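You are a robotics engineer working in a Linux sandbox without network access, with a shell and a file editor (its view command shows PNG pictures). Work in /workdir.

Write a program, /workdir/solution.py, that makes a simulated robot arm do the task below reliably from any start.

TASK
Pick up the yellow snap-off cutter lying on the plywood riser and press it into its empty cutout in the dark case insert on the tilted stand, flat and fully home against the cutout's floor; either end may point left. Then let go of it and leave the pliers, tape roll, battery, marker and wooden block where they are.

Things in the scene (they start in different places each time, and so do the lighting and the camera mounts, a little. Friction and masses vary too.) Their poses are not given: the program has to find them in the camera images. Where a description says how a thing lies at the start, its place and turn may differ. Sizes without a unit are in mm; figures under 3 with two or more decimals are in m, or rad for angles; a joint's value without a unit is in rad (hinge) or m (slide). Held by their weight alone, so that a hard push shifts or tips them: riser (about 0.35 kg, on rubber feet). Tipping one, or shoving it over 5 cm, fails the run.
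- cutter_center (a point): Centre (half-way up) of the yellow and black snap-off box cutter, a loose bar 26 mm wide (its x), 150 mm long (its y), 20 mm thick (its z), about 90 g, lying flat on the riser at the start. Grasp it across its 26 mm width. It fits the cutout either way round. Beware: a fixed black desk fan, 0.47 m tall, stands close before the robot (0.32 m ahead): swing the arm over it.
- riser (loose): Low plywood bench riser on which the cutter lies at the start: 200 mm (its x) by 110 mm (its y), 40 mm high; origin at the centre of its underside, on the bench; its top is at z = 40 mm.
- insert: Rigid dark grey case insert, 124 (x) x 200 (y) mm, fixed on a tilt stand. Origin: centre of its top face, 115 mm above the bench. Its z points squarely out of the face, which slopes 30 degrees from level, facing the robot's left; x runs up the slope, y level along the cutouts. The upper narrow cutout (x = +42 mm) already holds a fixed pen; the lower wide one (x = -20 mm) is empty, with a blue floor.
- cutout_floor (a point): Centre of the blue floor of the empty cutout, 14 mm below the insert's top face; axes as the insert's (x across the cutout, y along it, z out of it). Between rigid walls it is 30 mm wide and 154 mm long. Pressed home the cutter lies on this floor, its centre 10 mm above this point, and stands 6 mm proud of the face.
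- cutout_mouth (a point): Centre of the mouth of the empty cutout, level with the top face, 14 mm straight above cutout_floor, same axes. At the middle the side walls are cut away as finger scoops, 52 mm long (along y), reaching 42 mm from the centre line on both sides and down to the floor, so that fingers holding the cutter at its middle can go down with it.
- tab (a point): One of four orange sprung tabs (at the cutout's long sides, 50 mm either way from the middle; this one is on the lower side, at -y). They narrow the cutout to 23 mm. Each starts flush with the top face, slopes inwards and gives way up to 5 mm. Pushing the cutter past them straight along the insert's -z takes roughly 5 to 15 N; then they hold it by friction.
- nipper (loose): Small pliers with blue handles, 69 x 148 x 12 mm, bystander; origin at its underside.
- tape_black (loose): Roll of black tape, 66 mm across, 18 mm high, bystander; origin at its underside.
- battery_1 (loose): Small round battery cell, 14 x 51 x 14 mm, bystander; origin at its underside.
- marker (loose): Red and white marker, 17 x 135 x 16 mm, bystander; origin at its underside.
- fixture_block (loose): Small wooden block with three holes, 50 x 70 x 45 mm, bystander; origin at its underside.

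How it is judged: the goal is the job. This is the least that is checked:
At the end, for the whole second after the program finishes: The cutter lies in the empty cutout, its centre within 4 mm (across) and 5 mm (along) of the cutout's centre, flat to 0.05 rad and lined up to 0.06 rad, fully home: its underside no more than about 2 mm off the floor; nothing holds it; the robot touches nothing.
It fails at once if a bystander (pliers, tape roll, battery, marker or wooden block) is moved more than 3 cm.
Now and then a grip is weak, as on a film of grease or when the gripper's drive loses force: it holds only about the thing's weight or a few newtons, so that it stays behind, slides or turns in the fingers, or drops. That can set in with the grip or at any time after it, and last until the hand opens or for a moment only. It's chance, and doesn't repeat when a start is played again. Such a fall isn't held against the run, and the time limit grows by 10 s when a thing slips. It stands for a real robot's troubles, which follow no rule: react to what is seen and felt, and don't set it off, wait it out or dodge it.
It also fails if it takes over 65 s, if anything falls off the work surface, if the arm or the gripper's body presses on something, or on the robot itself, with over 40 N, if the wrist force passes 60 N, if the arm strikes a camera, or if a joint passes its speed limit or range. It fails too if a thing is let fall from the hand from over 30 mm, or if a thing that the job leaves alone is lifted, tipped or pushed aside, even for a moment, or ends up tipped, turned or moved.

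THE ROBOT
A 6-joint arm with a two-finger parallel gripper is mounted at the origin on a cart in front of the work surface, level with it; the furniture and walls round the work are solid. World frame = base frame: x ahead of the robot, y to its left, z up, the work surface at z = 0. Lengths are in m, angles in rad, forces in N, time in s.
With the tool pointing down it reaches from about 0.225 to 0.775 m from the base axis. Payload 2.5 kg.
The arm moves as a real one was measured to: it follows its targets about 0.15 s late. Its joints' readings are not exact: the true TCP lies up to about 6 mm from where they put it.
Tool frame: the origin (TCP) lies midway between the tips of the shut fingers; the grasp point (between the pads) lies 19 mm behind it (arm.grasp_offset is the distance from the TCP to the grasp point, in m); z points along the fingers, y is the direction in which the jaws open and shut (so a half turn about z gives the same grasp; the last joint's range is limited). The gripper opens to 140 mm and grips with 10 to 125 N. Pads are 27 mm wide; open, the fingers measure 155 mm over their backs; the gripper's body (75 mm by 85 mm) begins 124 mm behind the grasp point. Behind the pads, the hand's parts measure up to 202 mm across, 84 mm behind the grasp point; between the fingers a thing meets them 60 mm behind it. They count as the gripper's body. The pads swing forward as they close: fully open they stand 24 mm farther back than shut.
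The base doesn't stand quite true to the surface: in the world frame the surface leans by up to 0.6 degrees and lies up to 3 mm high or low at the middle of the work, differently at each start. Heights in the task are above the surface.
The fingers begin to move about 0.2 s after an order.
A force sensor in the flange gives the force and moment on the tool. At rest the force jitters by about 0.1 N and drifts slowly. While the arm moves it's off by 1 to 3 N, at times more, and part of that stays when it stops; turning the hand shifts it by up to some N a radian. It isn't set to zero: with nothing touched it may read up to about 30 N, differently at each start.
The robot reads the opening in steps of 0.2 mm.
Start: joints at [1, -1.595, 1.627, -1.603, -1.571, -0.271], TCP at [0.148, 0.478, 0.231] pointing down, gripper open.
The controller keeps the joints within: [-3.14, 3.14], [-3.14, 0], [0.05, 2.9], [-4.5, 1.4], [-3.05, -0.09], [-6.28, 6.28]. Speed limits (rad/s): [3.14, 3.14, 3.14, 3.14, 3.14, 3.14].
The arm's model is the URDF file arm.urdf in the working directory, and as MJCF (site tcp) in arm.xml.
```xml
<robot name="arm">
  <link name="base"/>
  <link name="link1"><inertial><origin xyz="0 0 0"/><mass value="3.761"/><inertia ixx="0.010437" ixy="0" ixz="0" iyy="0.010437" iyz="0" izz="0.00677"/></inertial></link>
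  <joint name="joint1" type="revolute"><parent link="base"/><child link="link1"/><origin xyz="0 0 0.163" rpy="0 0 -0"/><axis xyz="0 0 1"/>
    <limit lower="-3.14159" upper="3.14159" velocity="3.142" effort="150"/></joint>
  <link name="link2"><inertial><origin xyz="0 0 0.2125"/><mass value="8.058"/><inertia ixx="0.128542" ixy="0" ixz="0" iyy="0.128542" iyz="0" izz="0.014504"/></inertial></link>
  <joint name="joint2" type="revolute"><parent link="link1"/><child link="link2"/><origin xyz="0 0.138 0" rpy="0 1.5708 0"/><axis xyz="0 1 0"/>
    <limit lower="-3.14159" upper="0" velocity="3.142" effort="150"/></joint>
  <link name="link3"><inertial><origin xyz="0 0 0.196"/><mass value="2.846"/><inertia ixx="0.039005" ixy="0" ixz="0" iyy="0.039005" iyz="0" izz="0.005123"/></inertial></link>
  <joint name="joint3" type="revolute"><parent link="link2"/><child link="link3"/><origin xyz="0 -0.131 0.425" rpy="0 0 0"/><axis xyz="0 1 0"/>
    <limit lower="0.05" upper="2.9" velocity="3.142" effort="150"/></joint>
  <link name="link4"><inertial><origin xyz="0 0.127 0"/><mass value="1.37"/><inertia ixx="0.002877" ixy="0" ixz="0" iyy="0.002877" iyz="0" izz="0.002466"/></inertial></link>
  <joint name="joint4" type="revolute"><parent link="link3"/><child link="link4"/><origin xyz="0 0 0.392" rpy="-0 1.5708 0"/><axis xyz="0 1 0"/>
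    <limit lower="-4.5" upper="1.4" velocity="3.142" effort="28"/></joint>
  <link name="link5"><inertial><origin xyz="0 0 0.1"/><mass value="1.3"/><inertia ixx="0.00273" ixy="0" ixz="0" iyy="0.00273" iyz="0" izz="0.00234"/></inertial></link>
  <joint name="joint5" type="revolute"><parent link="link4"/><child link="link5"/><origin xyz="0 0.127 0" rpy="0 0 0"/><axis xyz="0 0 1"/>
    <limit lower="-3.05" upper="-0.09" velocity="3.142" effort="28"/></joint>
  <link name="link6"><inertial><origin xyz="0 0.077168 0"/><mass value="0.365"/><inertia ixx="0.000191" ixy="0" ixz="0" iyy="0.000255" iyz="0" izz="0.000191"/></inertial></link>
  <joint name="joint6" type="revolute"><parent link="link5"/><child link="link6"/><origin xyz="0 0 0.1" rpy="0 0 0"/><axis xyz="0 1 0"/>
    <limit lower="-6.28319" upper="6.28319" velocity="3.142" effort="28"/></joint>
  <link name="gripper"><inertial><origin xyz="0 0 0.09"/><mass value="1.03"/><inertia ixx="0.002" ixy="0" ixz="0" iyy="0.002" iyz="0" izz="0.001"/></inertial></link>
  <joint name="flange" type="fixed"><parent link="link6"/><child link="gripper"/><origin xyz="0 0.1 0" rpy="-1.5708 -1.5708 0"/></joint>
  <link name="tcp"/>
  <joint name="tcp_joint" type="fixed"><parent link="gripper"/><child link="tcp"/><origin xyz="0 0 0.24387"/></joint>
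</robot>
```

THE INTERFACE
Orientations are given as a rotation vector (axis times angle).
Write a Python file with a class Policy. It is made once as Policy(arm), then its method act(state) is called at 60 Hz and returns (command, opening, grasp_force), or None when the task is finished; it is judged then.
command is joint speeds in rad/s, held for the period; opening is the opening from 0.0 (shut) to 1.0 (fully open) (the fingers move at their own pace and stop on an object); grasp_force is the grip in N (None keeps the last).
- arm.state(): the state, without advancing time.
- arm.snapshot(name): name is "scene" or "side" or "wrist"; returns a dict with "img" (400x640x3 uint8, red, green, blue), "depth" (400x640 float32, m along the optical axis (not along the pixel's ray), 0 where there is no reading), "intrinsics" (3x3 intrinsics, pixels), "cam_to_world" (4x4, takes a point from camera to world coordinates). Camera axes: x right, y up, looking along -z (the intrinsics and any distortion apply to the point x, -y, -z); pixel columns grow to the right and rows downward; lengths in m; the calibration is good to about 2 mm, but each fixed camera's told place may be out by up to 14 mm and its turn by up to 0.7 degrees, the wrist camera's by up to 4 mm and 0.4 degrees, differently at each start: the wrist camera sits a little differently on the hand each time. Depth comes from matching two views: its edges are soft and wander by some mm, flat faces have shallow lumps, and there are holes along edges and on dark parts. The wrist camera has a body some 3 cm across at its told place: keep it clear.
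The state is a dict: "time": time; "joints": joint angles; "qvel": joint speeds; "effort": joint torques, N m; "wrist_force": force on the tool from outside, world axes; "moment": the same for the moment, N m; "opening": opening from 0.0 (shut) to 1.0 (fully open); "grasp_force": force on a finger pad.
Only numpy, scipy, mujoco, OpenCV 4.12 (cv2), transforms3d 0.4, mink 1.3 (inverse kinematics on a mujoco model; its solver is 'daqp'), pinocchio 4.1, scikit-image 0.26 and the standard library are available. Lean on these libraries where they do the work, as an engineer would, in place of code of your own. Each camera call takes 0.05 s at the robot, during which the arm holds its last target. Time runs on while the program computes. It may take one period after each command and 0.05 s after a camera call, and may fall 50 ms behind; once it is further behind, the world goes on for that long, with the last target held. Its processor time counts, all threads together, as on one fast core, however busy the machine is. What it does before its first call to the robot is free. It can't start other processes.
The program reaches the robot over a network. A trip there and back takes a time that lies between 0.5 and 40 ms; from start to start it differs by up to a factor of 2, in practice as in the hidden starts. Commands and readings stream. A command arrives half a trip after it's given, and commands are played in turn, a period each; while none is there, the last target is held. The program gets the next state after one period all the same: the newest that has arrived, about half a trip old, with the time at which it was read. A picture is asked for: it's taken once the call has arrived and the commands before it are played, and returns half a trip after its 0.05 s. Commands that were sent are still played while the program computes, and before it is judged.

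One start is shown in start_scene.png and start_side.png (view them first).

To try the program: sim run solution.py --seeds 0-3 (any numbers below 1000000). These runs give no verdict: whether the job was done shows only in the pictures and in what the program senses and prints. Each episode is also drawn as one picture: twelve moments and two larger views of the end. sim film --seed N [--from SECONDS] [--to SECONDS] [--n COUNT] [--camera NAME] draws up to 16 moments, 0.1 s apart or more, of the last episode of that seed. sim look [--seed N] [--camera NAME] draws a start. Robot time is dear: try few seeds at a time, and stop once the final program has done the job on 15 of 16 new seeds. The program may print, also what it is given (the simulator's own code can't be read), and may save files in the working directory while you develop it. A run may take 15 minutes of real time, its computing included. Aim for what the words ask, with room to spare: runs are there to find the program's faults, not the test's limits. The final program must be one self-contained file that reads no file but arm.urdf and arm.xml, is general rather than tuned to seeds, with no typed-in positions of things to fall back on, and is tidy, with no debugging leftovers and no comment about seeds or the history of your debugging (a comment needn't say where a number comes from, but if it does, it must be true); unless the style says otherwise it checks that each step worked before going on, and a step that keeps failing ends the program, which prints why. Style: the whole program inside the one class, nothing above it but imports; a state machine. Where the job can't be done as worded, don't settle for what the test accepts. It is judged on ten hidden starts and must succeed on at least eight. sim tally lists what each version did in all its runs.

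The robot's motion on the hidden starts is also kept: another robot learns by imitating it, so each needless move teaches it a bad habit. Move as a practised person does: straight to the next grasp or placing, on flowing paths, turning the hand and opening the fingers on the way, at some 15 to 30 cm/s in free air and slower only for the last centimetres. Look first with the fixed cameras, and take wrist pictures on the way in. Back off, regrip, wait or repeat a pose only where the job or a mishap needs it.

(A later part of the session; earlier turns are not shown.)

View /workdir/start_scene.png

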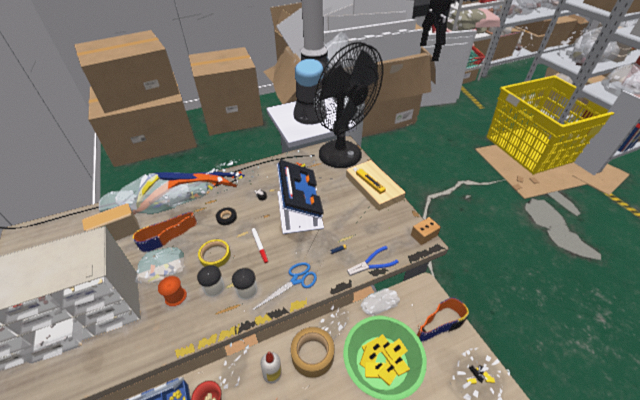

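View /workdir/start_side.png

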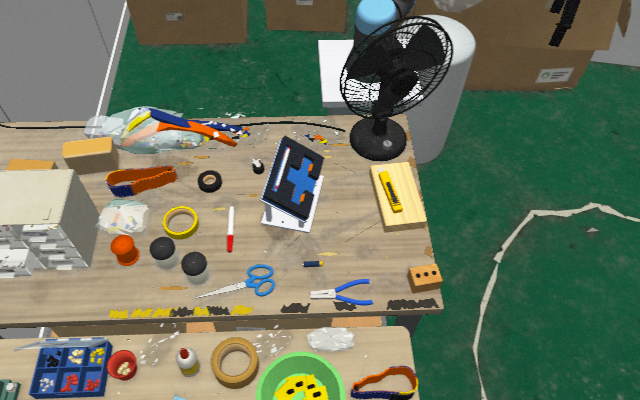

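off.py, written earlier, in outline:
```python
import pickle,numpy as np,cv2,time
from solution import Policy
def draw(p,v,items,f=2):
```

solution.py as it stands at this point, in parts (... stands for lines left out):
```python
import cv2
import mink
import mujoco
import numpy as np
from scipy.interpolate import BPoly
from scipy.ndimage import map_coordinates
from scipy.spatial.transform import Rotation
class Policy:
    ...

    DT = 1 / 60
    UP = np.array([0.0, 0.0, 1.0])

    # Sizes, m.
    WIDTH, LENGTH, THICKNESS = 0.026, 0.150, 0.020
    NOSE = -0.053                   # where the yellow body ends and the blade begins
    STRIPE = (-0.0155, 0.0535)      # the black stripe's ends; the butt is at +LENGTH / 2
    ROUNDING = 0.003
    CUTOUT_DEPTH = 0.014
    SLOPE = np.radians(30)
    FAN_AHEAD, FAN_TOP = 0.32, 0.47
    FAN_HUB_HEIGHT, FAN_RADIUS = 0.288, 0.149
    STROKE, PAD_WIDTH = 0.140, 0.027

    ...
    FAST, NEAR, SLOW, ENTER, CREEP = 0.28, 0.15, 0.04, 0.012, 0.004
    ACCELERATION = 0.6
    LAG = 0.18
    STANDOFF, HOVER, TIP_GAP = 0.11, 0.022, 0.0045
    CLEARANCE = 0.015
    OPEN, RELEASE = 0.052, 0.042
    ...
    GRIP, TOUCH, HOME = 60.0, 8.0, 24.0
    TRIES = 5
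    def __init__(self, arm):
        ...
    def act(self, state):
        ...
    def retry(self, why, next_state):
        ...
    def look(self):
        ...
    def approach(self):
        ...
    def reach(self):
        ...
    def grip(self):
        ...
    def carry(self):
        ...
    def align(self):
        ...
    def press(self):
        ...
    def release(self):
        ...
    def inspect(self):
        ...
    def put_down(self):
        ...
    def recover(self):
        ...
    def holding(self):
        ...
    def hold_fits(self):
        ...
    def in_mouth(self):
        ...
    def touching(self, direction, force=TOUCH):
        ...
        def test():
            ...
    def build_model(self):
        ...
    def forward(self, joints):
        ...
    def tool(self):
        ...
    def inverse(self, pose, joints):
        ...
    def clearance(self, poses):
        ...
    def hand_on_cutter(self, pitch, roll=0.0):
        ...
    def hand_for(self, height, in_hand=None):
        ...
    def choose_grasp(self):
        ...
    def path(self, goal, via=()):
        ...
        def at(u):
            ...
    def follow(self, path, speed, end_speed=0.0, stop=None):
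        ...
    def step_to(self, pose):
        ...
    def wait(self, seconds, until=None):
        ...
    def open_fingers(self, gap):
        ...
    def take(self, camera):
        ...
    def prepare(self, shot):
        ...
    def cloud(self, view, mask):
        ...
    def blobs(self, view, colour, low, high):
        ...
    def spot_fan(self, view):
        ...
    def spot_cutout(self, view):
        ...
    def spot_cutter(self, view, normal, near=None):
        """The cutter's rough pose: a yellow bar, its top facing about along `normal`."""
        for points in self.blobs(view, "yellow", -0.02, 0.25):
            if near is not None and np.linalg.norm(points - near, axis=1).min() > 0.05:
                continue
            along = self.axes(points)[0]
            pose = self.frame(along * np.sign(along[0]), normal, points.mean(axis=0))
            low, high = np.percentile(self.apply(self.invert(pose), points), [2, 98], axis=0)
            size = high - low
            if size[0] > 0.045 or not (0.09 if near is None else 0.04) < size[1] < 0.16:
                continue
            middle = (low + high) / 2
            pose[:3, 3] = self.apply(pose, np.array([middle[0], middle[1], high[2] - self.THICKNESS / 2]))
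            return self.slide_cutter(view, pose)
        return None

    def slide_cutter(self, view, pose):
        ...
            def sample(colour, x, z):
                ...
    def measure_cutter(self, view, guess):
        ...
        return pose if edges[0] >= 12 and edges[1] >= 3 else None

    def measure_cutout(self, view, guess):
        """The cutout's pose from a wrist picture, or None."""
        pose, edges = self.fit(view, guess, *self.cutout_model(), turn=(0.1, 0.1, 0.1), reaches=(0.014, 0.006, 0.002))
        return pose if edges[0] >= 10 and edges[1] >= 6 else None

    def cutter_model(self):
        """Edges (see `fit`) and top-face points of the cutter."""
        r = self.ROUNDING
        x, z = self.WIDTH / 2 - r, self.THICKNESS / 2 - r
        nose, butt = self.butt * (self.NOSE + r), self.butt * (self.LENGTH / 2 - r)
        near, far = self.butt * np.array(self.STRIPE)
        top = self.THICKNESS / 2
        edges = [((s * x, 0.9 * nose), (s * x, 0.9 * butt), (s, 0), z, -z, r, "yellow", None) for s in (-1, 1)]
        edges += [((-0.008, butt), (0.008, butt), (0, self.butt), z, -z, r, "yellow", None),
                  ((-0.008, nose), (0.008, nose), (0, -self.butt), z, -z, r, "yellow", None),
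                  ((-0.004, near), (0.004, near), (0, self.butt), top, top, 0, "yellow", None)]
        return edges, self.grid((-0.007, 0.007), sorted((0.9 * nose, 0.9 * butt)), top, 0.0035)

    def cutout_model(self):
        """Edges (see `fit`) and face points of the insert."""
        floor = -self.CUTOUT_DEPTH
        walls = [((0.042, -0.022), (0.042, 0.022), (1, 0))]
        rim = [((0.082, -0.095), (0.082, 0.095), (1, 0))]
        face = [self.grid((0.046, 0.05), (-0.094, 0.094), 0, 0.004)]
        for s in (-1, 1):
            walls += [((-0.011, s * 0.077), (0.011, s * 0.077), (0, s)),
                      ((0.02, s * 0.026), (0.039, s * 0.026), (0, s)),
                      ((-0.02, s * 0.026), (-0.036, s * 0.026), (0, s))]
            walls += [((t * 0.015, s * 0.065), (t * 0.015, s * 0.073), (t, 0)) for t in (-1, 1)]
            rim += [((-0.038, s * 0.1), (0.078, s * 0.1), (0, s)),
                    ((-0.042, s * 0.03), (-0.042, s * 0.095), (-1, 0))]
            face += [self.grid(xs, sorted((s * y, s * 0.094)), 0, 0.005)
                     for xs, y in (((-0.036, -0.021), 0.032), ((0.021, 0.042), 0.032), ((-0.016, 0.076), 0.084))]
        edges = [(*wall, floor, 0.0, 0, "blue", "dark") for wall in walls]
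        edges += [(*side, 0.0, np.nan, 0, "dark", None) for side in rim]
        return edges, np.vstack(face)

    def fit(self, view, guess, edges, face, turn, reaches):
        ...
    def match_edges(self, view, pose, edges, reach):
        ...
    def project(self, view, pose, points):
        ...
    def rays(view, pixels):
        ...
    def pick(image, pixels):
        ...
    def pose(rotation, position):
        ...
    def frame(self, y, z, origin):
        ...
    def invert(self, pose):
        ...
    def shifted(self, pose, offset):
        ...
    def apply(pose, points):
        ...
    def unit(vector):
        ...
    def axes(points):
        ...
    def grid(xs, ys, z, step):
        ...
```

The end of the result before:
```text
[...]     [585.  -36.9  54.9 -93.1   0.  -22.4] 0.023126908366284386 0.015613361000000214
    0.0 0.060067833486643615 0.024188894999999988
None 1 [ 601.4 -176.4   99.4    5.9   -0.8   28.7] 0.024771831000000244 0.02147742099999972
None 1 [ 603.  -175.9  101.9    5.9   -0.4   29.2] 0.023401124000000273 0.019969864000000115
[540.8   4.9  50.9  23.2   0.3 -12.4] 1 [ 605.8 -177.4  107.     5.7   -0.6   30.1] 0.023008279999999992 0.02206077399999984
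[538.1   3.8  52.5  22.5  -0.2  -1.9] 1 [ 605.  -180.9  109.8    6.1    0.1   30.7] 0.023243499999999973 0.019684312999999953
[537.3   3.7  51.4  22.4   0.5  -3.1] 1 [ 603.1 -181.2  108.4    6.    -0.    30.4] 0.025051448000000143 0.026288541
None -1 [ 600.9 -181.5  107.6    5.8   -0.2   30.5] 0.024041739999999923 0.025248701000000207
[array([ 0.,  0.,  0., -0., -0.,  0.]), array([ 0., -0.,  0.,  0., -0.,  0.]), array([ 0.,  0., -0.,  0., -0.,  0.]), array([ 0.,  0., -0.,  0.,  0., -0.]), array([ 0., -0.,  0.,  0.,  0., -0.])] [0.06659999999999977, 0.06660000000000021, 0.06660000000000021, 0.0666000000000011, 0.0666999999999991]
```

```bash
cd /workdir; cat > wrap.txt <<'E'


import pickle as _pk
_Base = Policy
class Policy(_Base):
    def __init__(s, arm):
        super().__init__(arm); s.log=[]; s.shots=[]; s.last=None; s.tag=None
    def take(s, cam):
        shot=s.arm.snapshot(cam)
        s.shots.append(dict(cam=cam,shot=shot,t=s.state['time'],name=s.running.__name__,cutter=s.cutter,cutout=s.cutout,in_hand=s.in_hand,mount=s.mount,butt=s.butt))
        return s.prepare(shot)
    def act(s, st):
        if s.tag is None: s.tag='%05d'%(abs(st['wrist_force'][0])*1e4%1e5); print('tag',s.tag)
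        r=super().act(st)
        name=s.running.__name__ if s.running else 'end'
        s.log.append((st,s.joints.copy(),name))
        if name!=s.last:
            s.last=name; print(f"  {st['time']:.2f} {name}",end=';')
        if r is None:
            print('\nfan',s.fan[:3,3].round(3))
            _pk.dump(dict(log=s.log,shots=s.shots,fan=s.fan,cutout=s.cutout,cutter=s.cutter),open(f'data/r{s.tag}.pkl','wb'))
        return r
E
cat > go.sh <<'E'
cat solution.py wrap.txt $2 > dev.py; sim run dev.py --seeds $1
E
cat > ana.py <<'E'
import sys
from off import *
r=pickle.load(open(f'data/r{sys.argv[1]}.pkl','rb'));p=Policy(None);I=[]
p.fan=r['fan']
for s in r['shots']:
    if s['cam']!='wrist':continue
    p.mount=s['mount'];p.butt=s['butt'];v=p.prepare(s['shot'])
    g=v['tool']@s['in_hand'] if s['name'] in('align','carry') else s['cutter']
    a=p.measure_cutter(v,g);b=p.measure_cutout(v,s['cutout'])
    print(s['t'],s['name'],'cutter',d(a),p.butt,'guess',d(g),'\n     cutout',d(b),'guess',d(s['cutout']))
    if a is not None and b is not None: print('     rel',d(p.invert(b)@a),'hand',d(p.invert(a)@v['tool']))
    I.append(draw(p,v,[(a,p.cutter_model(),(0,0,255)),(b,p.cutout_model(),(0,255,0))],1.5))
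I=I[:8]
if len(I)%2:I.append(I[0]*0)
cv2.imwrite('a.png',np.vstack([np.hstack(I[i:i+2]) for i in range(0,len(I),2)]))
p.cutout=r['cutout'];cl={}
for k,(st,q,n) in enumerate(r['log']):
    p.joints=st['joints'];T=p.forward(st['joints'])
    if k%3==0:cl[n]=min(cl.get(n,1),round(p.clearance([T]),3))
    if len(sys.argv)>2 and n in sys.argv[2].split(',') and k%int(sys.argv[3])==0:
        i=p.invert(r['cutout']);print(f"{st['time']:.2f}",n,(1000*(i@T)[:3,3]).round(1),(1000*(i@p.forward(q))[2,3]).round(1),(i[:3,:3]@(st['wrist_force']-r['log'][0][0]['wrist_force'])).round(1),round(st['opening']*140,1),round(st['grasp_force'],1))
print(cl)
E
sh go.sh 0
```

```text
seed 0: ran (11.6 s)
  peaks (forces smoothed over 0.04 s; joint_speed as a share of its limit): {'wrist_N': 27.18, 'joint_speed': 0.2}
  printed:
    tag 40731
      0.00 approach;  3.20 reach;  4.42 grip;  4.75 carry;  6.22 align;  6.77 press;  9.17 release;  10.12 inspect;Done: the cutter is home (-0.4 mm off the floor).
      10.30 end;
    fan [ 0.347 -0.     0.288]
seed 0 drawn, picture: /workdir/pics/film_10_0.png
1 run
```

```bash
cd /workdir; python ana.py 40731 grip,carry,align,press,release 4
```

View /workdir/a.png

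View /workdir/pics/film_10_0.png

```text
3.2 reach cutter [609.3 -27.4  56.   -8.3   1.3  -2.6] 1 guess [604.2 -18.   56.3  -8.8  -1.1   0. ] 
     cutout None guess [ 591.8 -258.3  106.3  -15.7   -0.9   29.8]
6.2167 align cutter [ 601.1 -245.1  139.   -15.6   -0.9   26.1] 1 guess [ 602.7 -243.4  138.4  -15.6   -0.9   29.5] 
     cutout [ 598.5 -266.6  112.   -15.6    0.4   29.6] guess [ 596.9 -267.7  106.   -15.7   -0.9   29.8]
     rel [-5.2 -3.1 34.1 90.7 -1.1 -3.5] hand [ -1.9   1.2  -2.1  -0.1   3.5 -11.9]
10.1167 inspect cutter [ 598.1 -267.7  107.8  -15.     1.2   30.5] 1 guess [ 598.2 -268.7  108.2  -15.6    0.5   29.6] 
     cutout [ 598.7 -266.2  112.   -15.7    0.3   29.6] guess [ 598.5 -266.6  112.   -15.6    0.4   29.6]
     rel [-0.7 -0.2 -4.4 90.2  1.1  0.9] hand [  0.    2.6  56.5  -0.2   2.5 -12.9]
4.42 grip [-228.9  -54.6   68.2] 64.4 [ 4.3  7.6 -4.5] 51.9 0.0
4.48 grip [-230.2  -54.6   66.2] 64.4 [ 4.3  8.3 -4.3] 51.9 0.0
4.55 grip [-230.9  -54.6   65.1] 64.4 [ 4.5  8.7 -4.1] 51.9 0.0
4.62 grip [-231.2  -54.6   64.7] 64.4 [ 5.2  8.1 -4.5] 51.9 0.0
4.68 grip [-231.3  -54.6   64.5] 64.4 [ 5.4  7.9 -4.3] 38.0 0.0
4.75 carry [-231.2  -54.5   64.6] 64.5 [14.2  4.8  9.5] 22.6 57.1
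4.82 carry [-231.1  -54.3   64.8] 66.6 [ 7.   8.4 -1.2] 22.6 60.0
4.88 carry [-230.9  -54.5   65.1] 70.6 [ 4.1  8.5 -6.3] 22.6 59.4
4.95 carry [-229.8  -54.7   66.7] 76.3 [ 3.1  8.5 -6.6] 22.6 59.4
5.02 carry [-227.2  -54.5   70.2] 82.6 [ 3.5  8.8 -6.9] 22.6 59.4
5.08 carry [-222.5  -54.    75.1] 88.3 [ 2.7  8.1 -7.3] 22.6 59.4
5.15 carry [-215.3  -53.    80.6] 92.5 [ 4.1  5.7 -7.7] 22.6 59.4
5.22 carry [-205.4  -51.3   85.9] 94.7 [ 4.5 10.1 -5.7] 22.6 59.4
5.28 carry [-193.   -48.9   90.1] 94.9 [ 3.8  9.3 -6.5] 22.6 59.4
5.35 carry [-178.6  -45.9   92.7] 93.5 [ 4.8  8.7 -4.1] 22.6 59.4
5.42 carry [-163.5  -42.5   93.5] 91.0 [ 2.8  7.  -6.9] 22.6 59.4
5.48 carry [-148.1  -39.    92.7] 87.4 [ 5.6  8.2 -6.5] 22.6 59.4
5.55 carry [-132.7  -35.3   90.6] 83.0 [ 4.4  7.9 -3.2] 22.6 59.4
5.62 carry [-117.4  -31.5   87.5] 77.8 [ 4.5  7.2 -5.4] 22.6 59.4
5.68 carry [-102.2  -27.7   83.5] 71.9 [ 4.6  8.9 -4.6] 22.6 59.4
5.75 carry [-87.2 -23.8  78.6] 65.1 [ 6.   9.1 -5.8] 22.6 59.4
5.82 carry [-72.4 -19.9  72.9] 57.5 [ 6.4  8.9 -6.2] 22.6 59.4
5.88 carry [-57.7 -15.9  66.4] 49.9 [ 7.7  9.1 -5.5] 22.6 59.4
5.95 carry [-43.8 -12.1  59.3] 42.6 [ 5.5 10.4 -5.3] 22.6 59.4
6.02 carry [-31.3  -8.7  52. ] 35.7 [ 5.8  8.1 -5.9] 22.6 59.4
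6.08 carry [-20.8  -5.8  44.8] 29.6 [ 4.3  8.2 -7.1] 22.6 59.4
6.15 carry [-12.7  -3.6  38. ] 25.0 [ 6.   8.4 -5.9] 22.6 59.4
6.22 align [-7.  -2.1 31.9] 22.9 [ 8.4  9.3 -7.9] 22.6 59.4
6.33 align [-2.7 -1.1 25.2] 21.5 [ 6.6  8.3 -6.8] 22.6 59.4
6.40 align [-1.9 -0.6 23.4] 20.2 [ 6.4  8.6 -7.1] 22.6 59.4
6.47 align [-1.6 -0.1 21.9] 18.9 [ 6.6  7.8 -6.7] 22.6 59.4
6.53 align [-1.6  0.2 20.6] 17.4 [ 7.   8.1 -7.1] 22.6 59.4
6.60 align [-1.6  0.5 19.2] 15.6 [ 6.7  8.4 -6.8] 22.6 59.4
6.67 align [-1.7  0.7 17.7] 13.2 [ 5.6  9.1 -6.3] 22.6 59.4
6.73 align [-1.8  0.8 15.9] 10.7 [ 6.3  8.6 -6.7] 22.6 59.4
6.80 press [-1.8  0.9 13.7] 10.1 [ 6.2  7.7 -7.1] 22.6 59.4
6.87 press [-1.8  1.  11.8] 9.3 [ 5.9  8.1 -6.2] 22.6 59.4
6.93 press [-1.8  1.  10.5] 8.5 [ 6.3  8.5 -5.9] 22.6 59.4
7.00 press [-1.8  1.   9.5] 7.7 [ 6.1  8.1 -6.6] 22.6 59.4
7.07 press [-1.8  1.   8.7] 6.9 [ 6.5  8.1 -6.7] 22.6 59.4
7.13 press [-1.8  1.   7.8] 6.1 [ 6.3  7.9 -5.9] 22.6 59.4
7.20 press [-1.8  1.   7. ] 5.3 [ 5.6  8.4 -6.2] 22.6 59.4
7.27 press [-1.8  1.   6.2] 4.5 [ 5.5  8.4 -6.5] 22.6 59.4
7.33 press [-1.8  1.   5.4] 3.7 [ 6.3  8.9 -7.2] 22.6 59.4
7.40 press [-1.8  1.   4.6] 2.9 [ 6.6  8.9 -6.4] 22.6 59.4
7.47 press [-1.8  1.   3.8] 2.1 [ 6.3  9.1 -7.1] 22.6 59.4
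7.53 press [-1.8  1.   3. ] 1.3 [ 5.7  9.3 -6.3] 22.6 59.4
7.60 press [-1.7  1.1  2.3] 0.5 [ 5.5  9.  -4.5] 22.6 59.6
7.67 press [-1.7  1.2  1.6] -0.3 [ 6.   8.8 -3.5] 22.6 59.7
7.73 press [-1.6  1.2  1. ] -1.1 [ 5.3  8.7 -1.7] 22.6 59.8
7.80 press [-1.7  1.2  0.2] -1.9 [ 5.1  9.1 -1.6] 22.6 59.8
7.87 press [-1.7  1.2 -0.5] -2.7 [ 5.8  9.4 -0.3] 22.6 59.9
7.93 press [-1.7  1.2 -1.4] -3.5 [ 5.   9.1 -1.6] 22.6 59.8
8.00 press [-1.8  1.2 -2.2] -4.3 [ 5.9  8.6 -3.1] 22.6 59.7
8.07 press [-1.8  1.2 -3. ] -4.5 [ 5.2  8.6 -1.9] 22.6 59.8
8.13 press [-1.8  1.1 -3.8] -4.8 [ 5.5  9.  -4.1] 22.6 59.6
8.20 press [-1.8  1.1 -4.2] -5.1 [ 5.7  8.7 -3.8] 22.6 59.7
8.27 press [-1.8  1.1 -4.5] -5.3 [ 5.9  8.4 -3.7] 22.6 59.7
8.33 press [-1.8  1.1 -4.8] -5.6 [ 6.8  8.7 -3.6] 22.6 59.7
8.40 press [-1.8  1.1 -5.1] -5.9 [ 6.5  8.3 -3.6] 22.6 59.7
8.47 press [-1.8  1.1 -5.4] -6.1 [ 6.4  8.1 -3.3] 22.6 59.7
8.53 press [-1.8  1.1 -5.6] -6.4 [ 5.8  7.8 -2.2] 22.6 59.8
8.60 press [-1.8  1.1 -5.8] -6.7 [ 6.1  7.4 -1.3] 22.6 59.9
8.67 press [-1.8  1.2 -6. ] -6.9 [ 6.2  6.7 -0.5] 22.6 60.0
8.73 press [-1.8  1.2 -6.1] -7.2 [6.  6.7 1.3] 22.6 60.1
8.80 press [-1.8  1.2 -6.3] -7.5 [5.9 6.1 2.6] 22.6 60.2
8.87 press [-1.7  1.2 -6.4] -7.7 [5.7 5.  5.1] 22.6 60.4
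8.93 press [-1.7  1.3 -6.5] -8.0 [5.8 4.  7.7] 22.6 60.6
9.00 press [-1.7  1.3 -6.5] -8.3 [ 6.   3.4 10.6] 22.6 60.9
9.07 press [-1.7  1.3 -6.6] -8.5 [ 6.1  2.7 12.8] 22.6 61.1
9.13 press [-1.7  1.3 -6.6] -8.8 [ 5.9  1.7 15.9] 22.6 61.3
9.20 release [-1.7  1.4 -6.7] -8.9 [ 5.9  1.6 18.3] 22.6 61.5
9.27 release [-1.7  1.4 -6.7] -8.9 [ 5.8  0.9 20.3] 22.6 61.7
9.33 release [-1.7  1.4 -6.7] -8.9 [ 5.6  0.9 20.6] 22.6 61.7
9.40 release [-1.6  1.5 -7.1] -8.9 [ 8.3  8.3 -5.2] 28.6 0.0
9.47 release [-1.7  1.2 -8.4] -7.9 [ 7.3  8.8 -6.5] 41.5 0.0
9.53 release [-1.8  1.1 -8.6] -4.2 [ 6.7  9.3 -6.8] 42.1 0.0
9.60 release [-1.7  1.  -7.4] 2.1 [ 7.8  9.4 -6.4] 42.1 0.0
9.67 release [-1.7  0.9 -4.2] 11.1 [ 8.4  8.8 -7.1] 42.1 0.0
9.73 release [-1.7  0.9  1.5] 21.1 [ 6.7  9.  -7.7] 42.1 0.0
9.80 release [-1.7  1.   9.4] 31.1 [ 6.8  8.9 -6.4] 42.1 0.0
9.87 release [-1.7  1.1 18.5] 41.1 [ 6.8  8.  -7.7] 42.1 0.0
9.93 release [-1.7  1.1 28.2] 50.3 [ 6.2  7.2 -7.5] 42.1 0.0
10.00 release [-1.6  1.2 37.9] 56.9 [ 5.3  8.  -6.9] 42.1 0.0
10.07 release [-1.6  1.2 46.8] 60.5 [ 5.6  9.  -6.6] 42.1 0.0
{'approach': 0.069, 'reach': 0.026, 'grip': 0.023, 'carry': 0.023, 'align': 0.039, 'press': 0.035, 'release': 0.034, 'inspect': 0.046, 'end': 0.046}
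```

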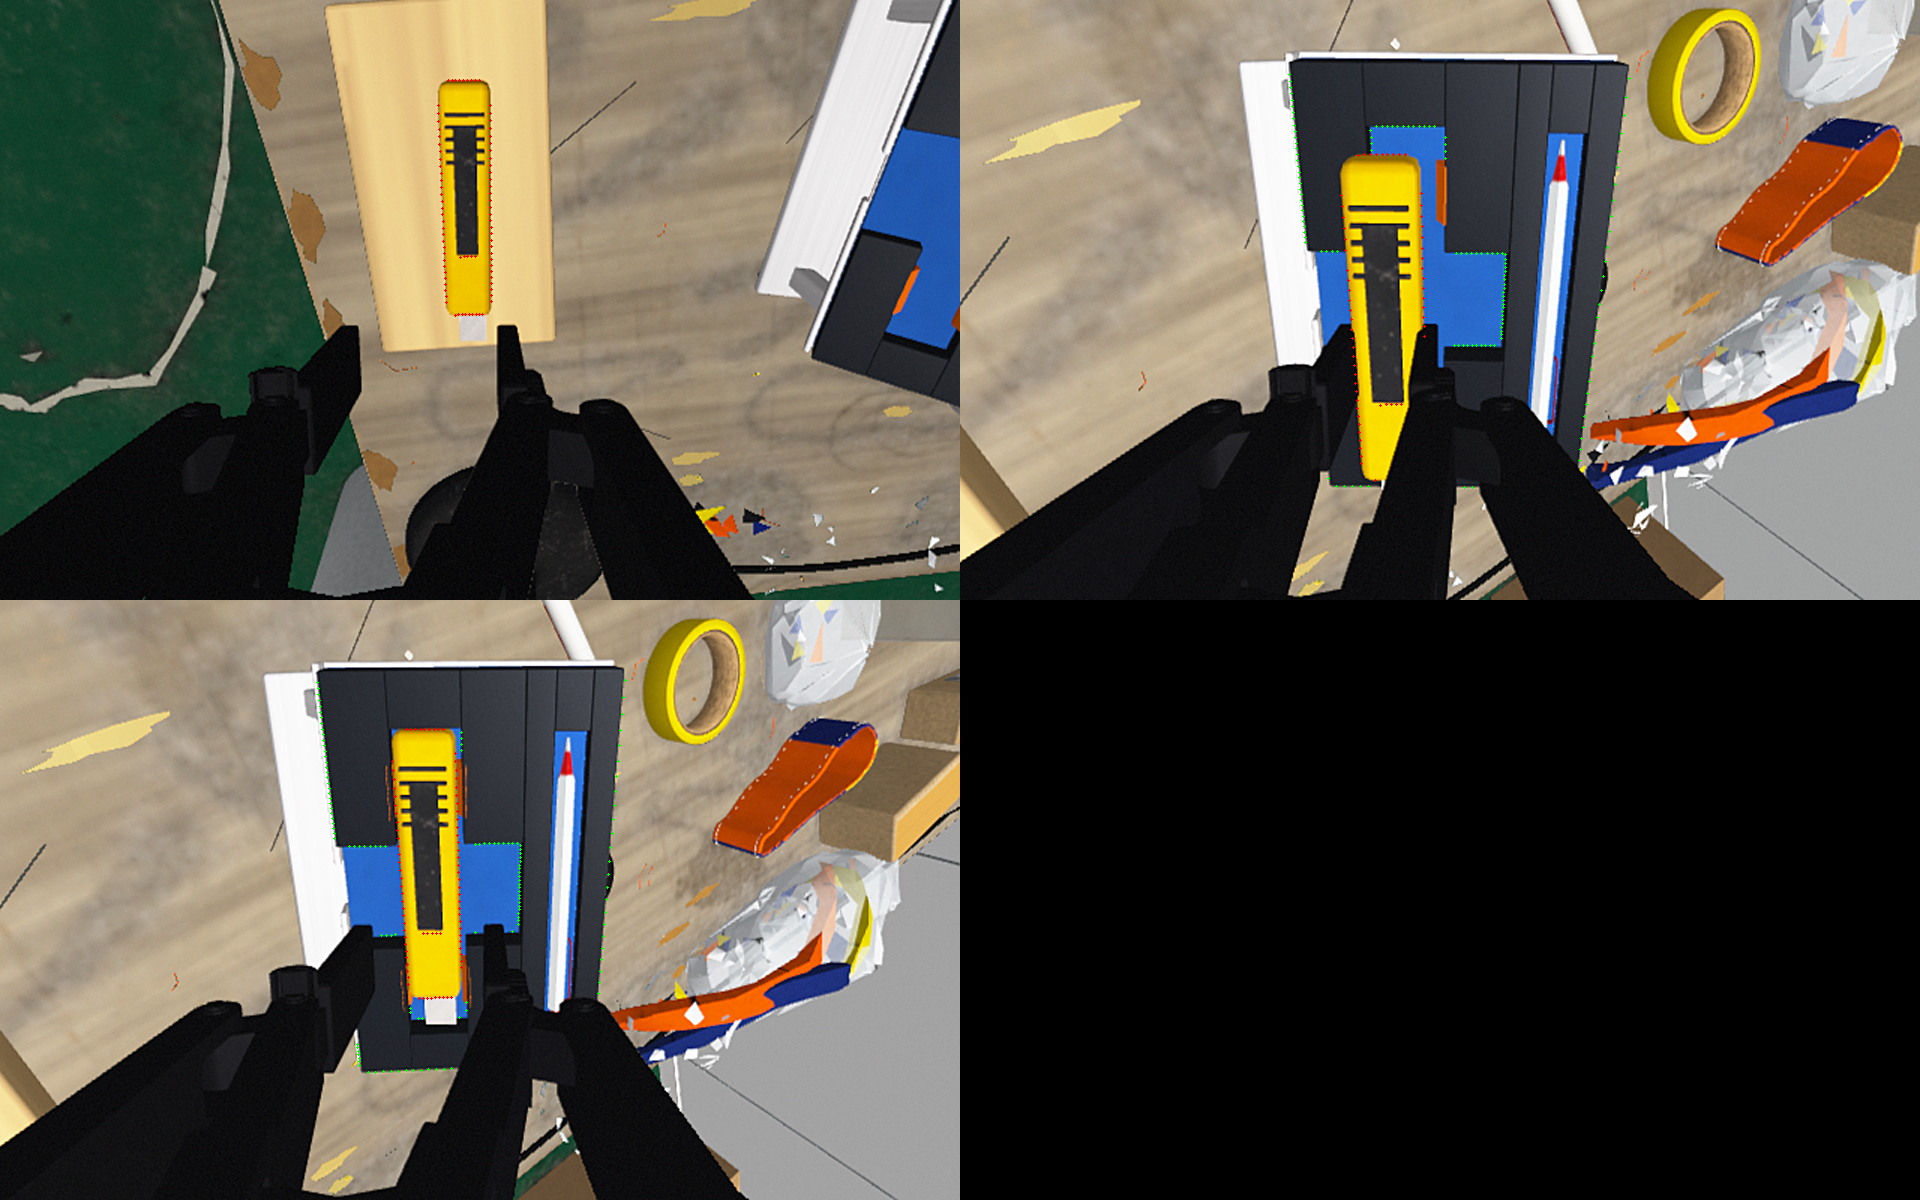

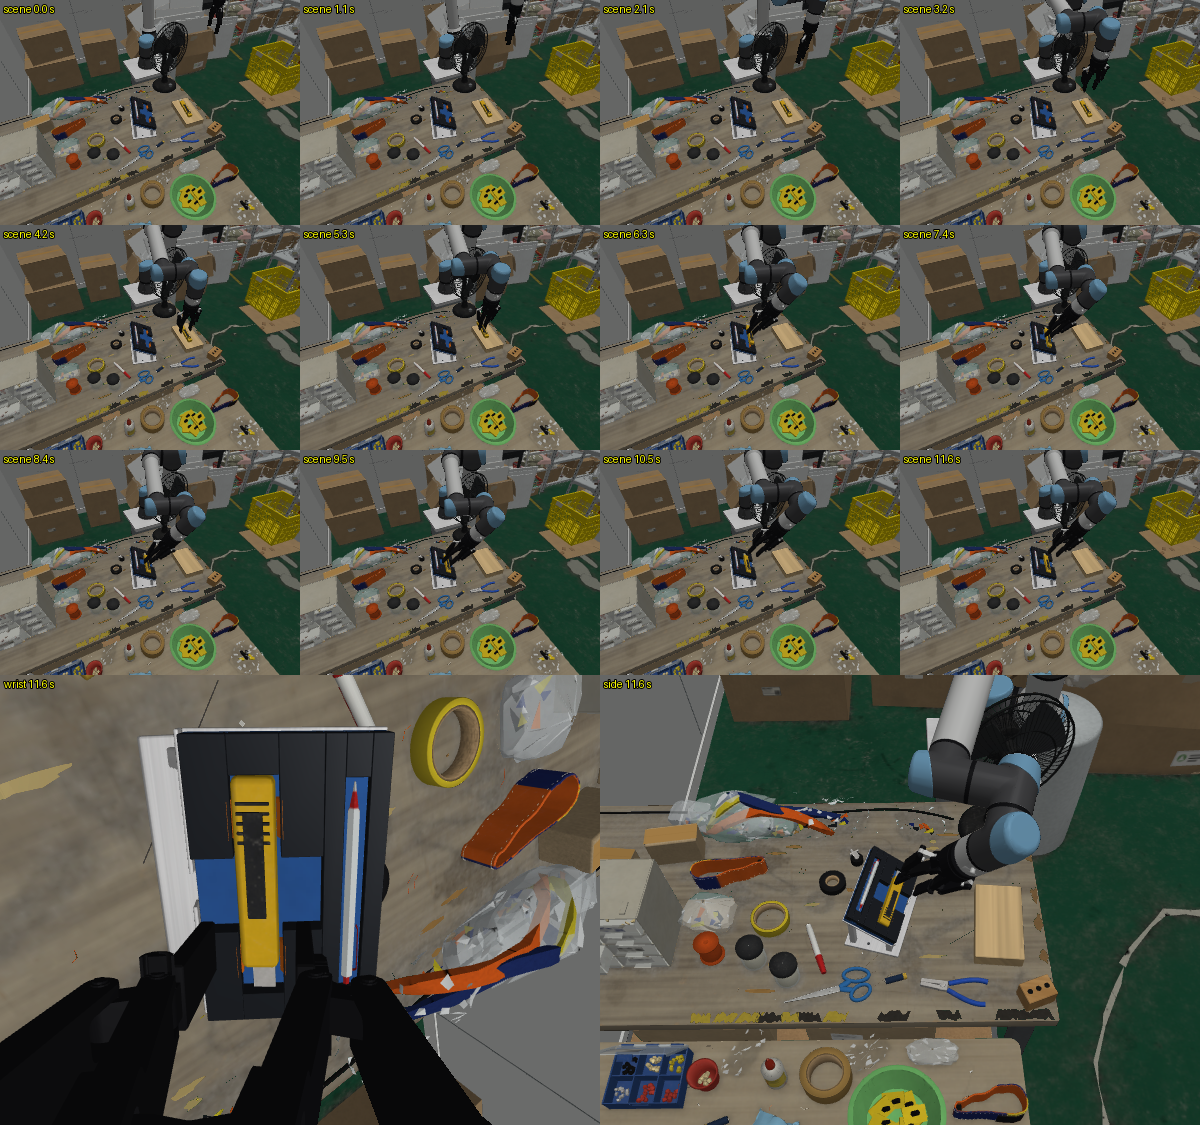

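```bash
cd /workdir; cat > res.py <<'E'
import sys
from off import *
r=pickle.load(open(f'data/r{sys.argv[1]}.pkl','rb'));p=Policy(None);I=[]
for s in r['shots']:
    if s['cam']!='wrist':continue
    p.mount=s['mount'];p.butt=s['butt'];v=p.prepare(s['shot'])
    g=v['tool']@s['in_hand'] if s['name'] in('align','carry') else s['cutter']
    a=p.measure_cutter(v,g)
    if a is None: continue
    a0=a
    a=p.frame(a[:3,1],g[:3,2],a[:3,3])
    P=p.apply(p.invert(a),p.cloud(v,v['depth']>0)[0])*1000
    print(s['name'],d(a0))
    for y0,y1 in((-45,-20),(-10,25),(62,69)):
        m=(P[:,1]>y0)&(P[:,1]<y1)&(abs(P[:,2]-10)<8)
        print('  ',np.array([np.median(P[m&(abs(P[:,0]-x)<1),2]) for x in range(-12,13,2)]).round(1))
    E=p.cutter_model()[0]+[((t*.006,-.012),(t*.006,.03),(-t,0),.01,.01,0,'yellow',None) for t in(-1,1)]+[((-.008,.0605),(.008,.0605),(0,-1),.01,.01,0,'yellow',None)]
    print('   ',[(len(e),round(float(np.median(e))*1000,2)) for e in (p.match_edges(v,a0,[k],.002)[2] for k in E)])
    b=p.measure_cutout(v,s['cutout'])
    if b is not None: print('   ',[(len(e),round(float(np.median(e))*1000,2)) for e in (p.match_edges(v,b,[k],.002)[2] for k in p.cutout_model()[0]) if len(e)])
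E
python -W ignore res.py 40731
```

```text
reach [609.3 -27.4  56.   -8.3   1.3  -2.6]
   [6.8 9.6 9.7 9.9 9.7 9.8 9.9 9.9 9.7 9.9 9.5 9.2 5.5]
   [ 5.3  8.3  9.1 10.1 10.5 11.  10.8 10.5 10.4  9.3  8.5  7.8  5.9]
   [5.6 7.5 7.9 8.3 8.1 8.3 8.7 8.1 7.8 7.9 7.9 7.1 4.3]
    [(30, -0.12), (30, -0.11), (9, 0.1), (9, 0.45), (5, 0.96), (21, -0.07), (21, 0.22), (0, nan)]
align [ 601.1 -245.1  139.   -15.6   -0.9   26.1]
   [ 5.7  9.   9.6  9.7  9.7  9.7 10.  10.3 16.1  nan  nan  nan  nan]
   [10.6  8.7  9.1 10.2 10.9 11.  10.9 10.9 10.9 10.   9.5  8.8  7.5]
   [5.6 7.9 8.4 8.4 8.5 8.3 8.5 8.7 8.7 8.7 8.5 7.8 5.7]
    [(29, -0.07), (15, -0.25), (9, -0.03), (1, -0.02), (5, 0.59), (21, -1.06), (21, 1.17), (9, -1.4)]
    [(22, 0.01), (10, 0.42), (12, -0.06), (10, 0.19), (4, 0.01), (4, 0.27), (4, -0.23), (28, -0.14), (7, -0.11), (1, -0.62), (30, -0.17)]
inspect [ 598.1 -267.7  107.8  -15.     1.2   30.5]
   [ 8.2  9.5  9.7  9.7  9.8  9.8  9.8 10.1 10.3 10.6 10.6  9.8  6.1]
   [ 7.   8.5  9.2 10.4 11.1 11.1 11.4 11.4 11.3 10.2  9.9  9.3  5.7]
   [6.3 7.7 8.2 8.  8.2 8.6 8.5 8.5 8.8 8.7 8.9 7.5 4.3]
    [(30, -0.12), (30, -0.2), (9, -0.08), (9, -0.2), (5, 1.74), (21, -0.73), (21, 0.84), (6, -2.51)]
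    [(22, -0.08), (3, 0.48), (2, 0.44), (4, 0.58), (2, -0.15), (2, -0.59), (10, 0.06), (8, -0.09), (4, -0.34), (24, -0.31), (12, -0.19), (7, -0.79), (30, -0.17)]
```

```bash
cd /workdir; cat > res2.py <<'E'
import sys
from off import *
r=pickle.load(open(f'data/r{sys.argv[1]}.pkl','rb'));p=Policy(None);I=[]
for s in r['shots']:
    if s['name'] not in('reach','inspect'):continue
    p.mount=s['mount'];p.butt=s['butt'];v=p.prepare(s['shot'])
    a=p.measure_cutter(v,s['cutter']);W=p.cloud(v,v['depth']>0)[0];P=p.apply(p.invert(a),W)
    if s['name']=='reach':
        Q=W[(abs(P[:,0])>.02)&(abs(P[:,0])<.035)&(abs(P[:,1])<.07)&(abs(P[:,2]+.01)<.005)];n=p.axes(Q)[2];n*=np.sign(n[2]);o=Q.mean(0)
    else:
        b=p.measure_cutout(v,s['cutout']);n=b[:3,2];o=b[:3,3]-.014*n
    h=(W-o)@n*1000;P*=1000;print(n)
    for x in(-30,-8,0,8,30):print(x,np.array([np.median(h[(abs(P[:,0]-x)<1.5)&(abs(P[:,1]-y)<2)&(h<30)]) for y in range(-75,76,5)]).round(1).tolist())
    a=p.frame(p.unit(a[:3,1]-n*(a[:3,1]@n)),n,a[:3,3]);a=p.shifted(a,n*(.01-(a[:3,3]-o)@n))
    for z in(.008,.01):
        vv,u=np.mgrid[:1280,:320];Pm=np.stack([(u/8-20)/1e3,(80-vv/8)/1e3,0*u+z],-1)
        im=cv2.remap(v['rgb'][...,::-1].copy(),p.project(v,a,Pm)[0].astype('f4'),None,cv2.INTER_CUBIC);im[::80,::3]=(0,255,0);im[::3,::80]=(0,255,0);I.append(im)
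cv2.imwrite('a.png',np.hstack(I))
E
python -W ignore res2.py 40731
```

View /workdir/a.png

```text
[-0.0088 -0.0064  0.9999]
-30 [-0.1, -0.2, -0.7, -0.1, 0.4, 0.4, -0.3, -0.3, 0.4, 0.3, 0.4, 0.5, 0.1, 0.0, -0.3, -0.1, 0.1, -0.6, 0.0, 0.4, -0.1, 0.1, -0.1, -0.1, 0.4, 0.4, 0.1, -0.6, 0.1, -0.3, -0.0]
-8 [0.6, 0.4, 0.3, 4.2, 11.9, 16.6, 18.4, 17.6, 17.4, 17.8, 18.4, 18.6, 18.3, 18.7, 17.9, 18.4, 18.5, 18.1, 18.1, 17.7, 18.0, 18.1, 18.4, 18.5, 18.7, 18.4, 17.3, 18.3, 17.5, 17.7, 7.0]
0 [7.3, 9.6, 9.3, 10.1, 12.9, 17.4, 17.7, 18.6, 18.3, 17.5, 18.1, 18.6, 18.7, 19.4, 19.6, 20.2, 20.1, 19.6, 19.2, 19.3, 19.6, 19.8, 19.8, 19.7, 19.7, 19.7, 19.1, 18.1, 18.1, 18.3, 4.5]
8 [8.0, 9.3, 8.6, 8.7, 13.3, 16.5, 17.1, 17.4, 17.6, 18.1, 18.1, 18.2, 18.1, 17.5, 17.1, 17.4, 16.9, 17.4, 17.4, 17.5, 18.0, 17.8, 18.4, 18.1, 17.8, 18.0, 17.7, 17.9, 17.6, 17.3, 9.2]
30 [nan, 1.1, 0.8, 0.4, -0.1, -0.3, 0.5, 0.6, -0.2, -0.2, -0.6, 0.1, 0.7, -0.2, 0.2, 0.2, 1.0, 0.5, -0.3, -0.3, 0.5, 0.3, 0.0, -0.5, -0.5, -0.2, -0.1, 0.0, -0.1, 0.2, -0.2]
[0.1293 0.4772 0.8692]
-30 [13.8, 14.1, 14.3, 14.4, 15.4, 20.0, nan, nan, nan, nan, nan, 1.0, 0.4, 0.1, 0.1, 0.1, 0.2, -0.2, -0.6, 0.3, 11.3, 14.6, 13.9, 14.4, 14.1, 14.0, 14.2, 14.1, 14.5, 14.4, 13.9]
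-8 [4.5, 2.5, 5.0, 6.1, 11.7, 17.6, 18.5, 18.5, 18.8, 18.9, 18.6, 18.5, 18.4, 19.0, 19.1, 19.1, 19.0, 18.5, 18.7, 18.9, 18.5, 18.9, 19.1, 19.2, 19.1, 19.6, 19.2, 18.3, 18.9, 18.6, 16.2]
0 [8.7, 9.7, 10.7, 10.9, 14.7, 19.0, 19.4, 19.0, 18.5, 18.8, 18.6, 18.7, 19.0, 21.0, 21.2, 21.0, 21.2, 20.8, 20.8, 21.0, 20.8, 20.4, 20.5, 20.4, 20.6, 21.2, 20.4, 20.0, 19.5, 18.9, 17.3]
8 [8.6, 9.6, 9.8, 10.8, 15.5, 19.7, 20.1, 19.9, 19.5, 19.2, 19.5, 19.6, 19.4, 19.4, 19.4, 19.8, 20.1, 19.3, 19.6, 19.9, 19.5, 19.9, 20.1, 19.6, 19.4, 19.9, 20.0, 20.3, 19.5, 19.0, 18.0]
30 [nan, nan, nan, nan, nan, nan, nan, nan, nan, nan, nan, 1.0, 0.2, 0.1, 0.1, 0.3, 0.7, 0.8, 0.8, 2.9, 12.7, 14.2, 14.4, 14.1, 14.1, 14.0, 14.3, 14.1, 13.6, 14.4, 14.3]
```

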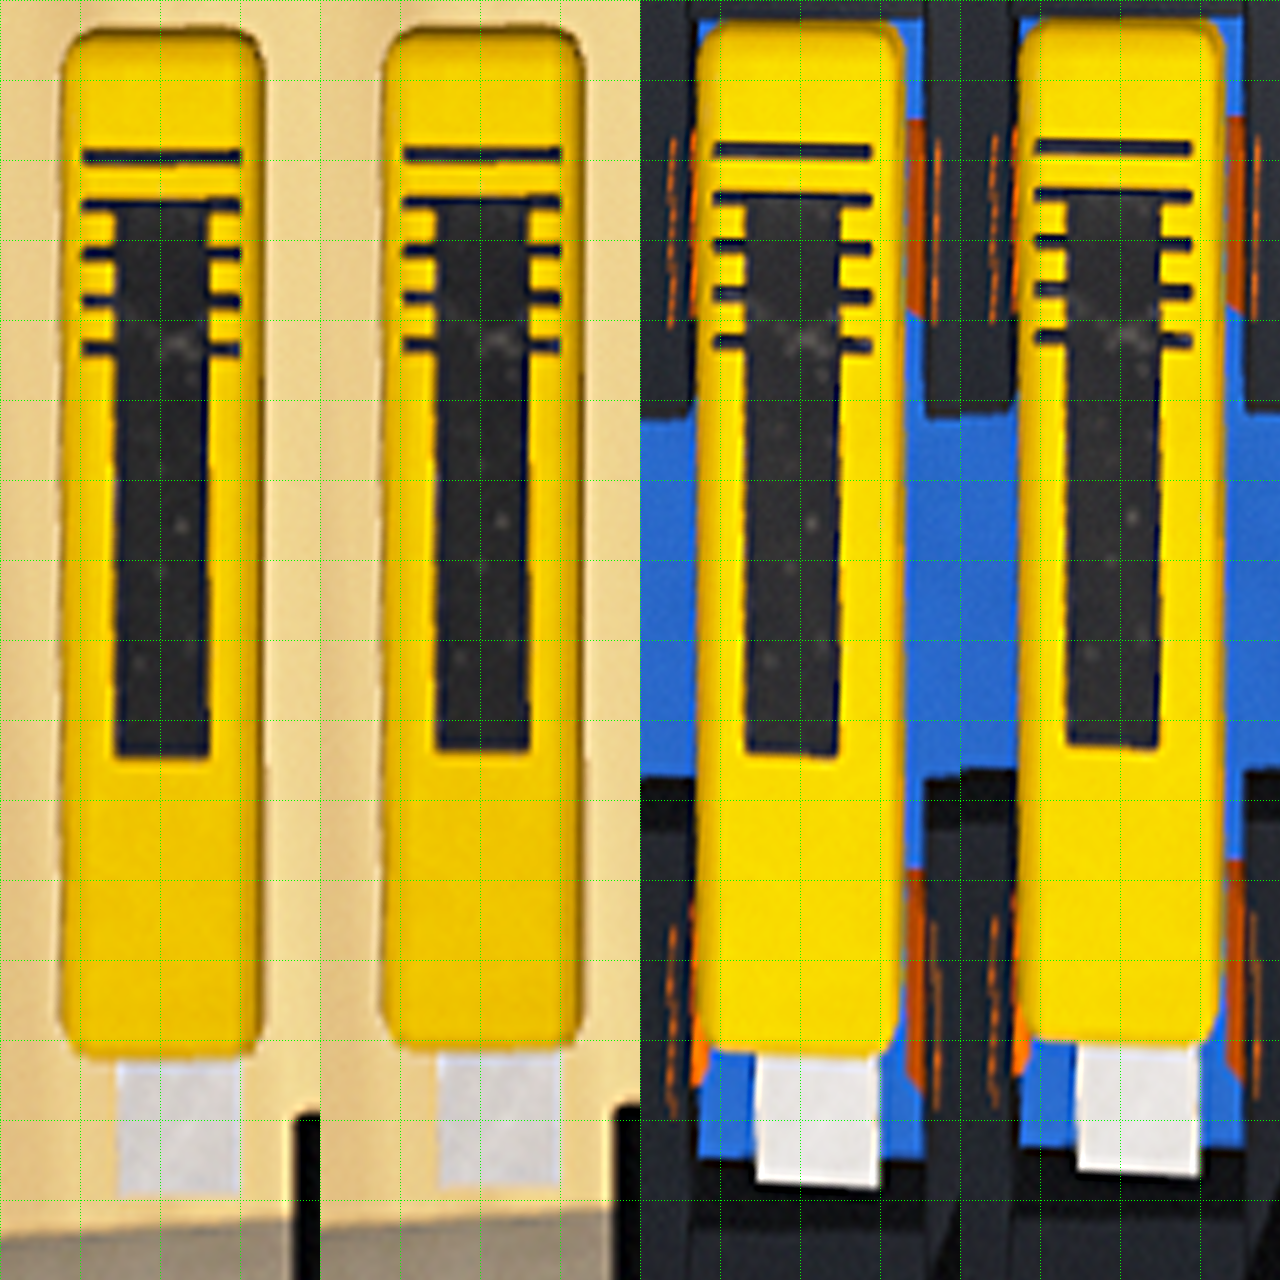

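```bash
cd /workdir; python - <<'E'
s=open('solution.py').read()
a=s.index('    def cutter_model');b=s.index('    def cutout_model')
s=s[:a]+'''    def cutter_model(self):
        """Edges (see `fit`) and top-face points of the cutter."""
        r, top = self.ROUNDING, self.THICKNESS / 2
        x, upper, lower = self.WIDTH / 2 - r, self.BODY_TOP - r, r - top
        nose, butt, stripe = self.NOSE + r, self.LENGTH / 2 - r, self.STRIPE[0]
        outline = [((-0.007, butt), (0.007, butt), (0, 1), upper, lower, r),
                   ((-0.007, nose), (0.007, nose), (0, -1), upper, lower, r),
                   ((-0.004, stripe), (0.004, stripe), (0, 1), self.BODY_TOP, top, 0)]
        for s in (-1, 1):
            outline += [((s * x, nose + r), (s * x, butt - r), (s, 0), upper, lower, r),
                        ((s * 0.006, stripe + r), (s * 0.006, 0.033), (-s, 0), self.BODY_TOP, top, 0)]
        face = np.vstack([self.grid((-0.006, 0.006), (nose + 0.005, stripe - 0.005), self.BODY_TOP, 0.003),
                          self.grid((-0.0015, 0.0015), (stripe + 0.005, 0.05), top, 0.003),
                          self.grid((-0.006, 0.006), (0.065, 0.068), self.BODY_TOP, 0.003)])
        way = np.array([1, self.butt])
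        edges = [(way * start, way * end, way * outward, *rest, "yellow", None) for start, end, outward, *rest in outline]
        return edges, face * [1, self.butt, 1]

'''+s[b:]
s=s.replace('''    STRIPE = (-0.0155, 0.0535)      # the black stripe's ends; the butt is at +LENGTH / 2
''','''    STRIPE = (-0.015, 0.054)        # the black stripe's ends; the butt is at +LENGTH / 2
    BODY_TOP = 0.008                # the stripe stands proud of the yellow body
''')
s=s.replace("high[2] - self.THICKNESS / 2]","high[2] - self.BODY_TOP]")
open('solution.py','w').write(s)
s=open('res.py').read()
s=s.replace("    a=p.frame(a[:3,1],g[:3,2],a[:3,3])\n","")
a=s.index("    E=");b=s.index("\n",a);s=s[:a]+"    E=p.cutter_model()[0]"+s[b:]
open('res.py','w').write(s)
E
python -W ignore res.py 40731; python ana.py 40731; python off.py | tail -7
```

```text
reach [609.4 -27.7  57.2  -8.3   0.2  -0.6]
   [5.4 7.7 7.9 8.  7.9 8.  8.1 8.1 8.  7.9 7.8 7.2 4.5]
   [4.5 7.2 8.1 9.  9.6 9.7 9.8 9.6 9.3 8.  7.6 6.8 4.7]
   [5.9 7.6 8.1 8.4 8.1 8.7 8.6 8.  8.3 8.1 7.9 7.1 4.6]
    [(8, 0.02), (8, 0.69), (5, 0.71), (30, -0.06), (23, 0.08), (30, -0.04), (23, 0.13)]
align [ 601.3 -244.4  139.9  -16.1   -2.7   30.7]
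   [ 4.1  7.   7.7  7.8  7.8  7.9  8.1  8.4 14.3  nan  nan  nan  nan]
   [10.7  8.   8.4  9.4 10.1 10.3 10.2 10.  10.   9.5  8.8  8.3  7.6]
   [5.1 8.3 9.4 9.5 9.5 9.4 9.4 9.7 9.7 9.6 9.3 9.  7.4]
    [(8, 0.02), (1, 0.08), (5, 0.82), (28, -0.52), (23, 0.05), (16, -0.17), (23, 0.2)]
    [(22, 0.01), (10, 0.42), (12, -0.06), (10, 0.19), (4, 0.01), (4, 0.27), (4, -0.23), (28, -0.14), (7, -0.11), (1, -0.62), (30, -0.17)]
inspect [ 598.5 -266.8  108.9  -15.4    0.2   32.4]
   [5.8 7.8 8.1 8.1 7.9 7.9 7.8 7.9 8.  8.3 8.2 8.  5.5]
   [ 5.2  7.5  7.9  9.1  9.9  9.9 10.  10.1 10.   9.2  8.4  7.9  5.7]
   [5.5 7.8 8.3 8.1 8.2 8.3 8.4 8.2 8.3 8.2 8.4 7.7 5.1]
    [(8, -0.14), (8, -0.15), (5, 1.77), (29, -0.54), (23, 0.06), (30, -0.06), (23, 0.22)]
    [(22, -0.08), (3, 0.48), (2, 0.44), (4, 0.58), (2, -0.15), (2, -0.59), (10, 0.06), (8, -0.09), (4, -0.34), (24, -0.31), (12, -0.19), (7, -0.79), (30, -0.17)]
3.2 reach cutter [609.4 -27.7  57.2  -8.3   0.2  -0.6] 1 guess [604.2 -18.   56.3  -8.8  -1.1   0. ] 
     cutout None guess [ 591.8 -258.3  106.3  -15.7   -0.9   29.8]
6.2167 align cutter [ 601.3 -244.4  139.9  -16.1   -2.7   30.7] 1 guess [ 602.7 -243.4  138.4  -15.6   -0.9   29.5] 
     cutout [ 598.5 -266.6  112.   -15.6    0.4   29.6] guess [ 596.9 -267.7  106.   -15.7   -0.9   29.8]
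     rel [-5.4 -3.1 35.2 91.1 -2.9  1.1] hand [ -1.9   1.3  -2.9  -0.4  -1.2 -10.2]
10.1167 inspect cutter [ 598.5 -266.8  108.9  -15.4    0.2   32.4] 1 guess [ 598.2 -268.7  108.2  -15.6    0.5   29.6] 
     cutout [ 598.7 -266.2  112.   -15.7    0.3   29.6] guess [ 598.5 -266.6  112.   -15.6    0.4   29.6]
     rel [-1.1 -0.  -3.  90.3  0.   2.7] hand [  2.1   1.3  55.1  -0.4   0.7 -11.9]
{'approach': 0.069, 'reach': 0.026, 'grip': 0.023, 'carry': 0.023, 'align': 0.039, 'press': 0.035, 'release': 0.034, 'inspect': 0.046, 'end': 0.046}
None 1 [ 601.4 -176.4   99.4    5.9   -0.8   28.7] 0.030271325000000182 0.020805814999999672
[537.5   9.5  47.8  21.7   0.1  -2.9] 1 [ 603.  -175.9  101.9    5.9   -0.4   29.2] 0.02491294200000027 0.020178054000000056
[540.1   7.   52.4  23.1  -0.1   4.2] 1 [ 605.8 -177.4  107.     5.7   -0.6   30.1] 0.024740632999999956 0.022243814000000306
[538.    3.7  53.6  22.6  -1.5  -1.2] 1 [ 605.  -180.9  109.8    6.1    0.1   30.7] 0.02609317000000022 0.022901386000000024
[537.5   3.8  52.9  22.6  -0.6  -1.3] 1 [ 603.1 -181.2  108.4    6.    -0.    30.4] 0.02946657499999983 0.02960383500000008
None -1 [ 600.9 -181.5  107.6    5.8   -0.2   30.5] 0.0249478510000003 0.02576683599999985
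[array([ 0.,  0.,  0., -0., -0.,  0.]), array([ 0., -0.,  0.,  0., -0.,  0.]), array([ 0.,  0., -0.,  0., -0.,  0.]), array([ 0.,  0., -0.,  0.,  0., -0.]), array([ 0., -0.,  0.,  0.,  0., -0.])] [0.06659999999999977, 0.06660000000000021, 0.06660000000000021, 0.0666000000000011, 0.0666999999999991]
```

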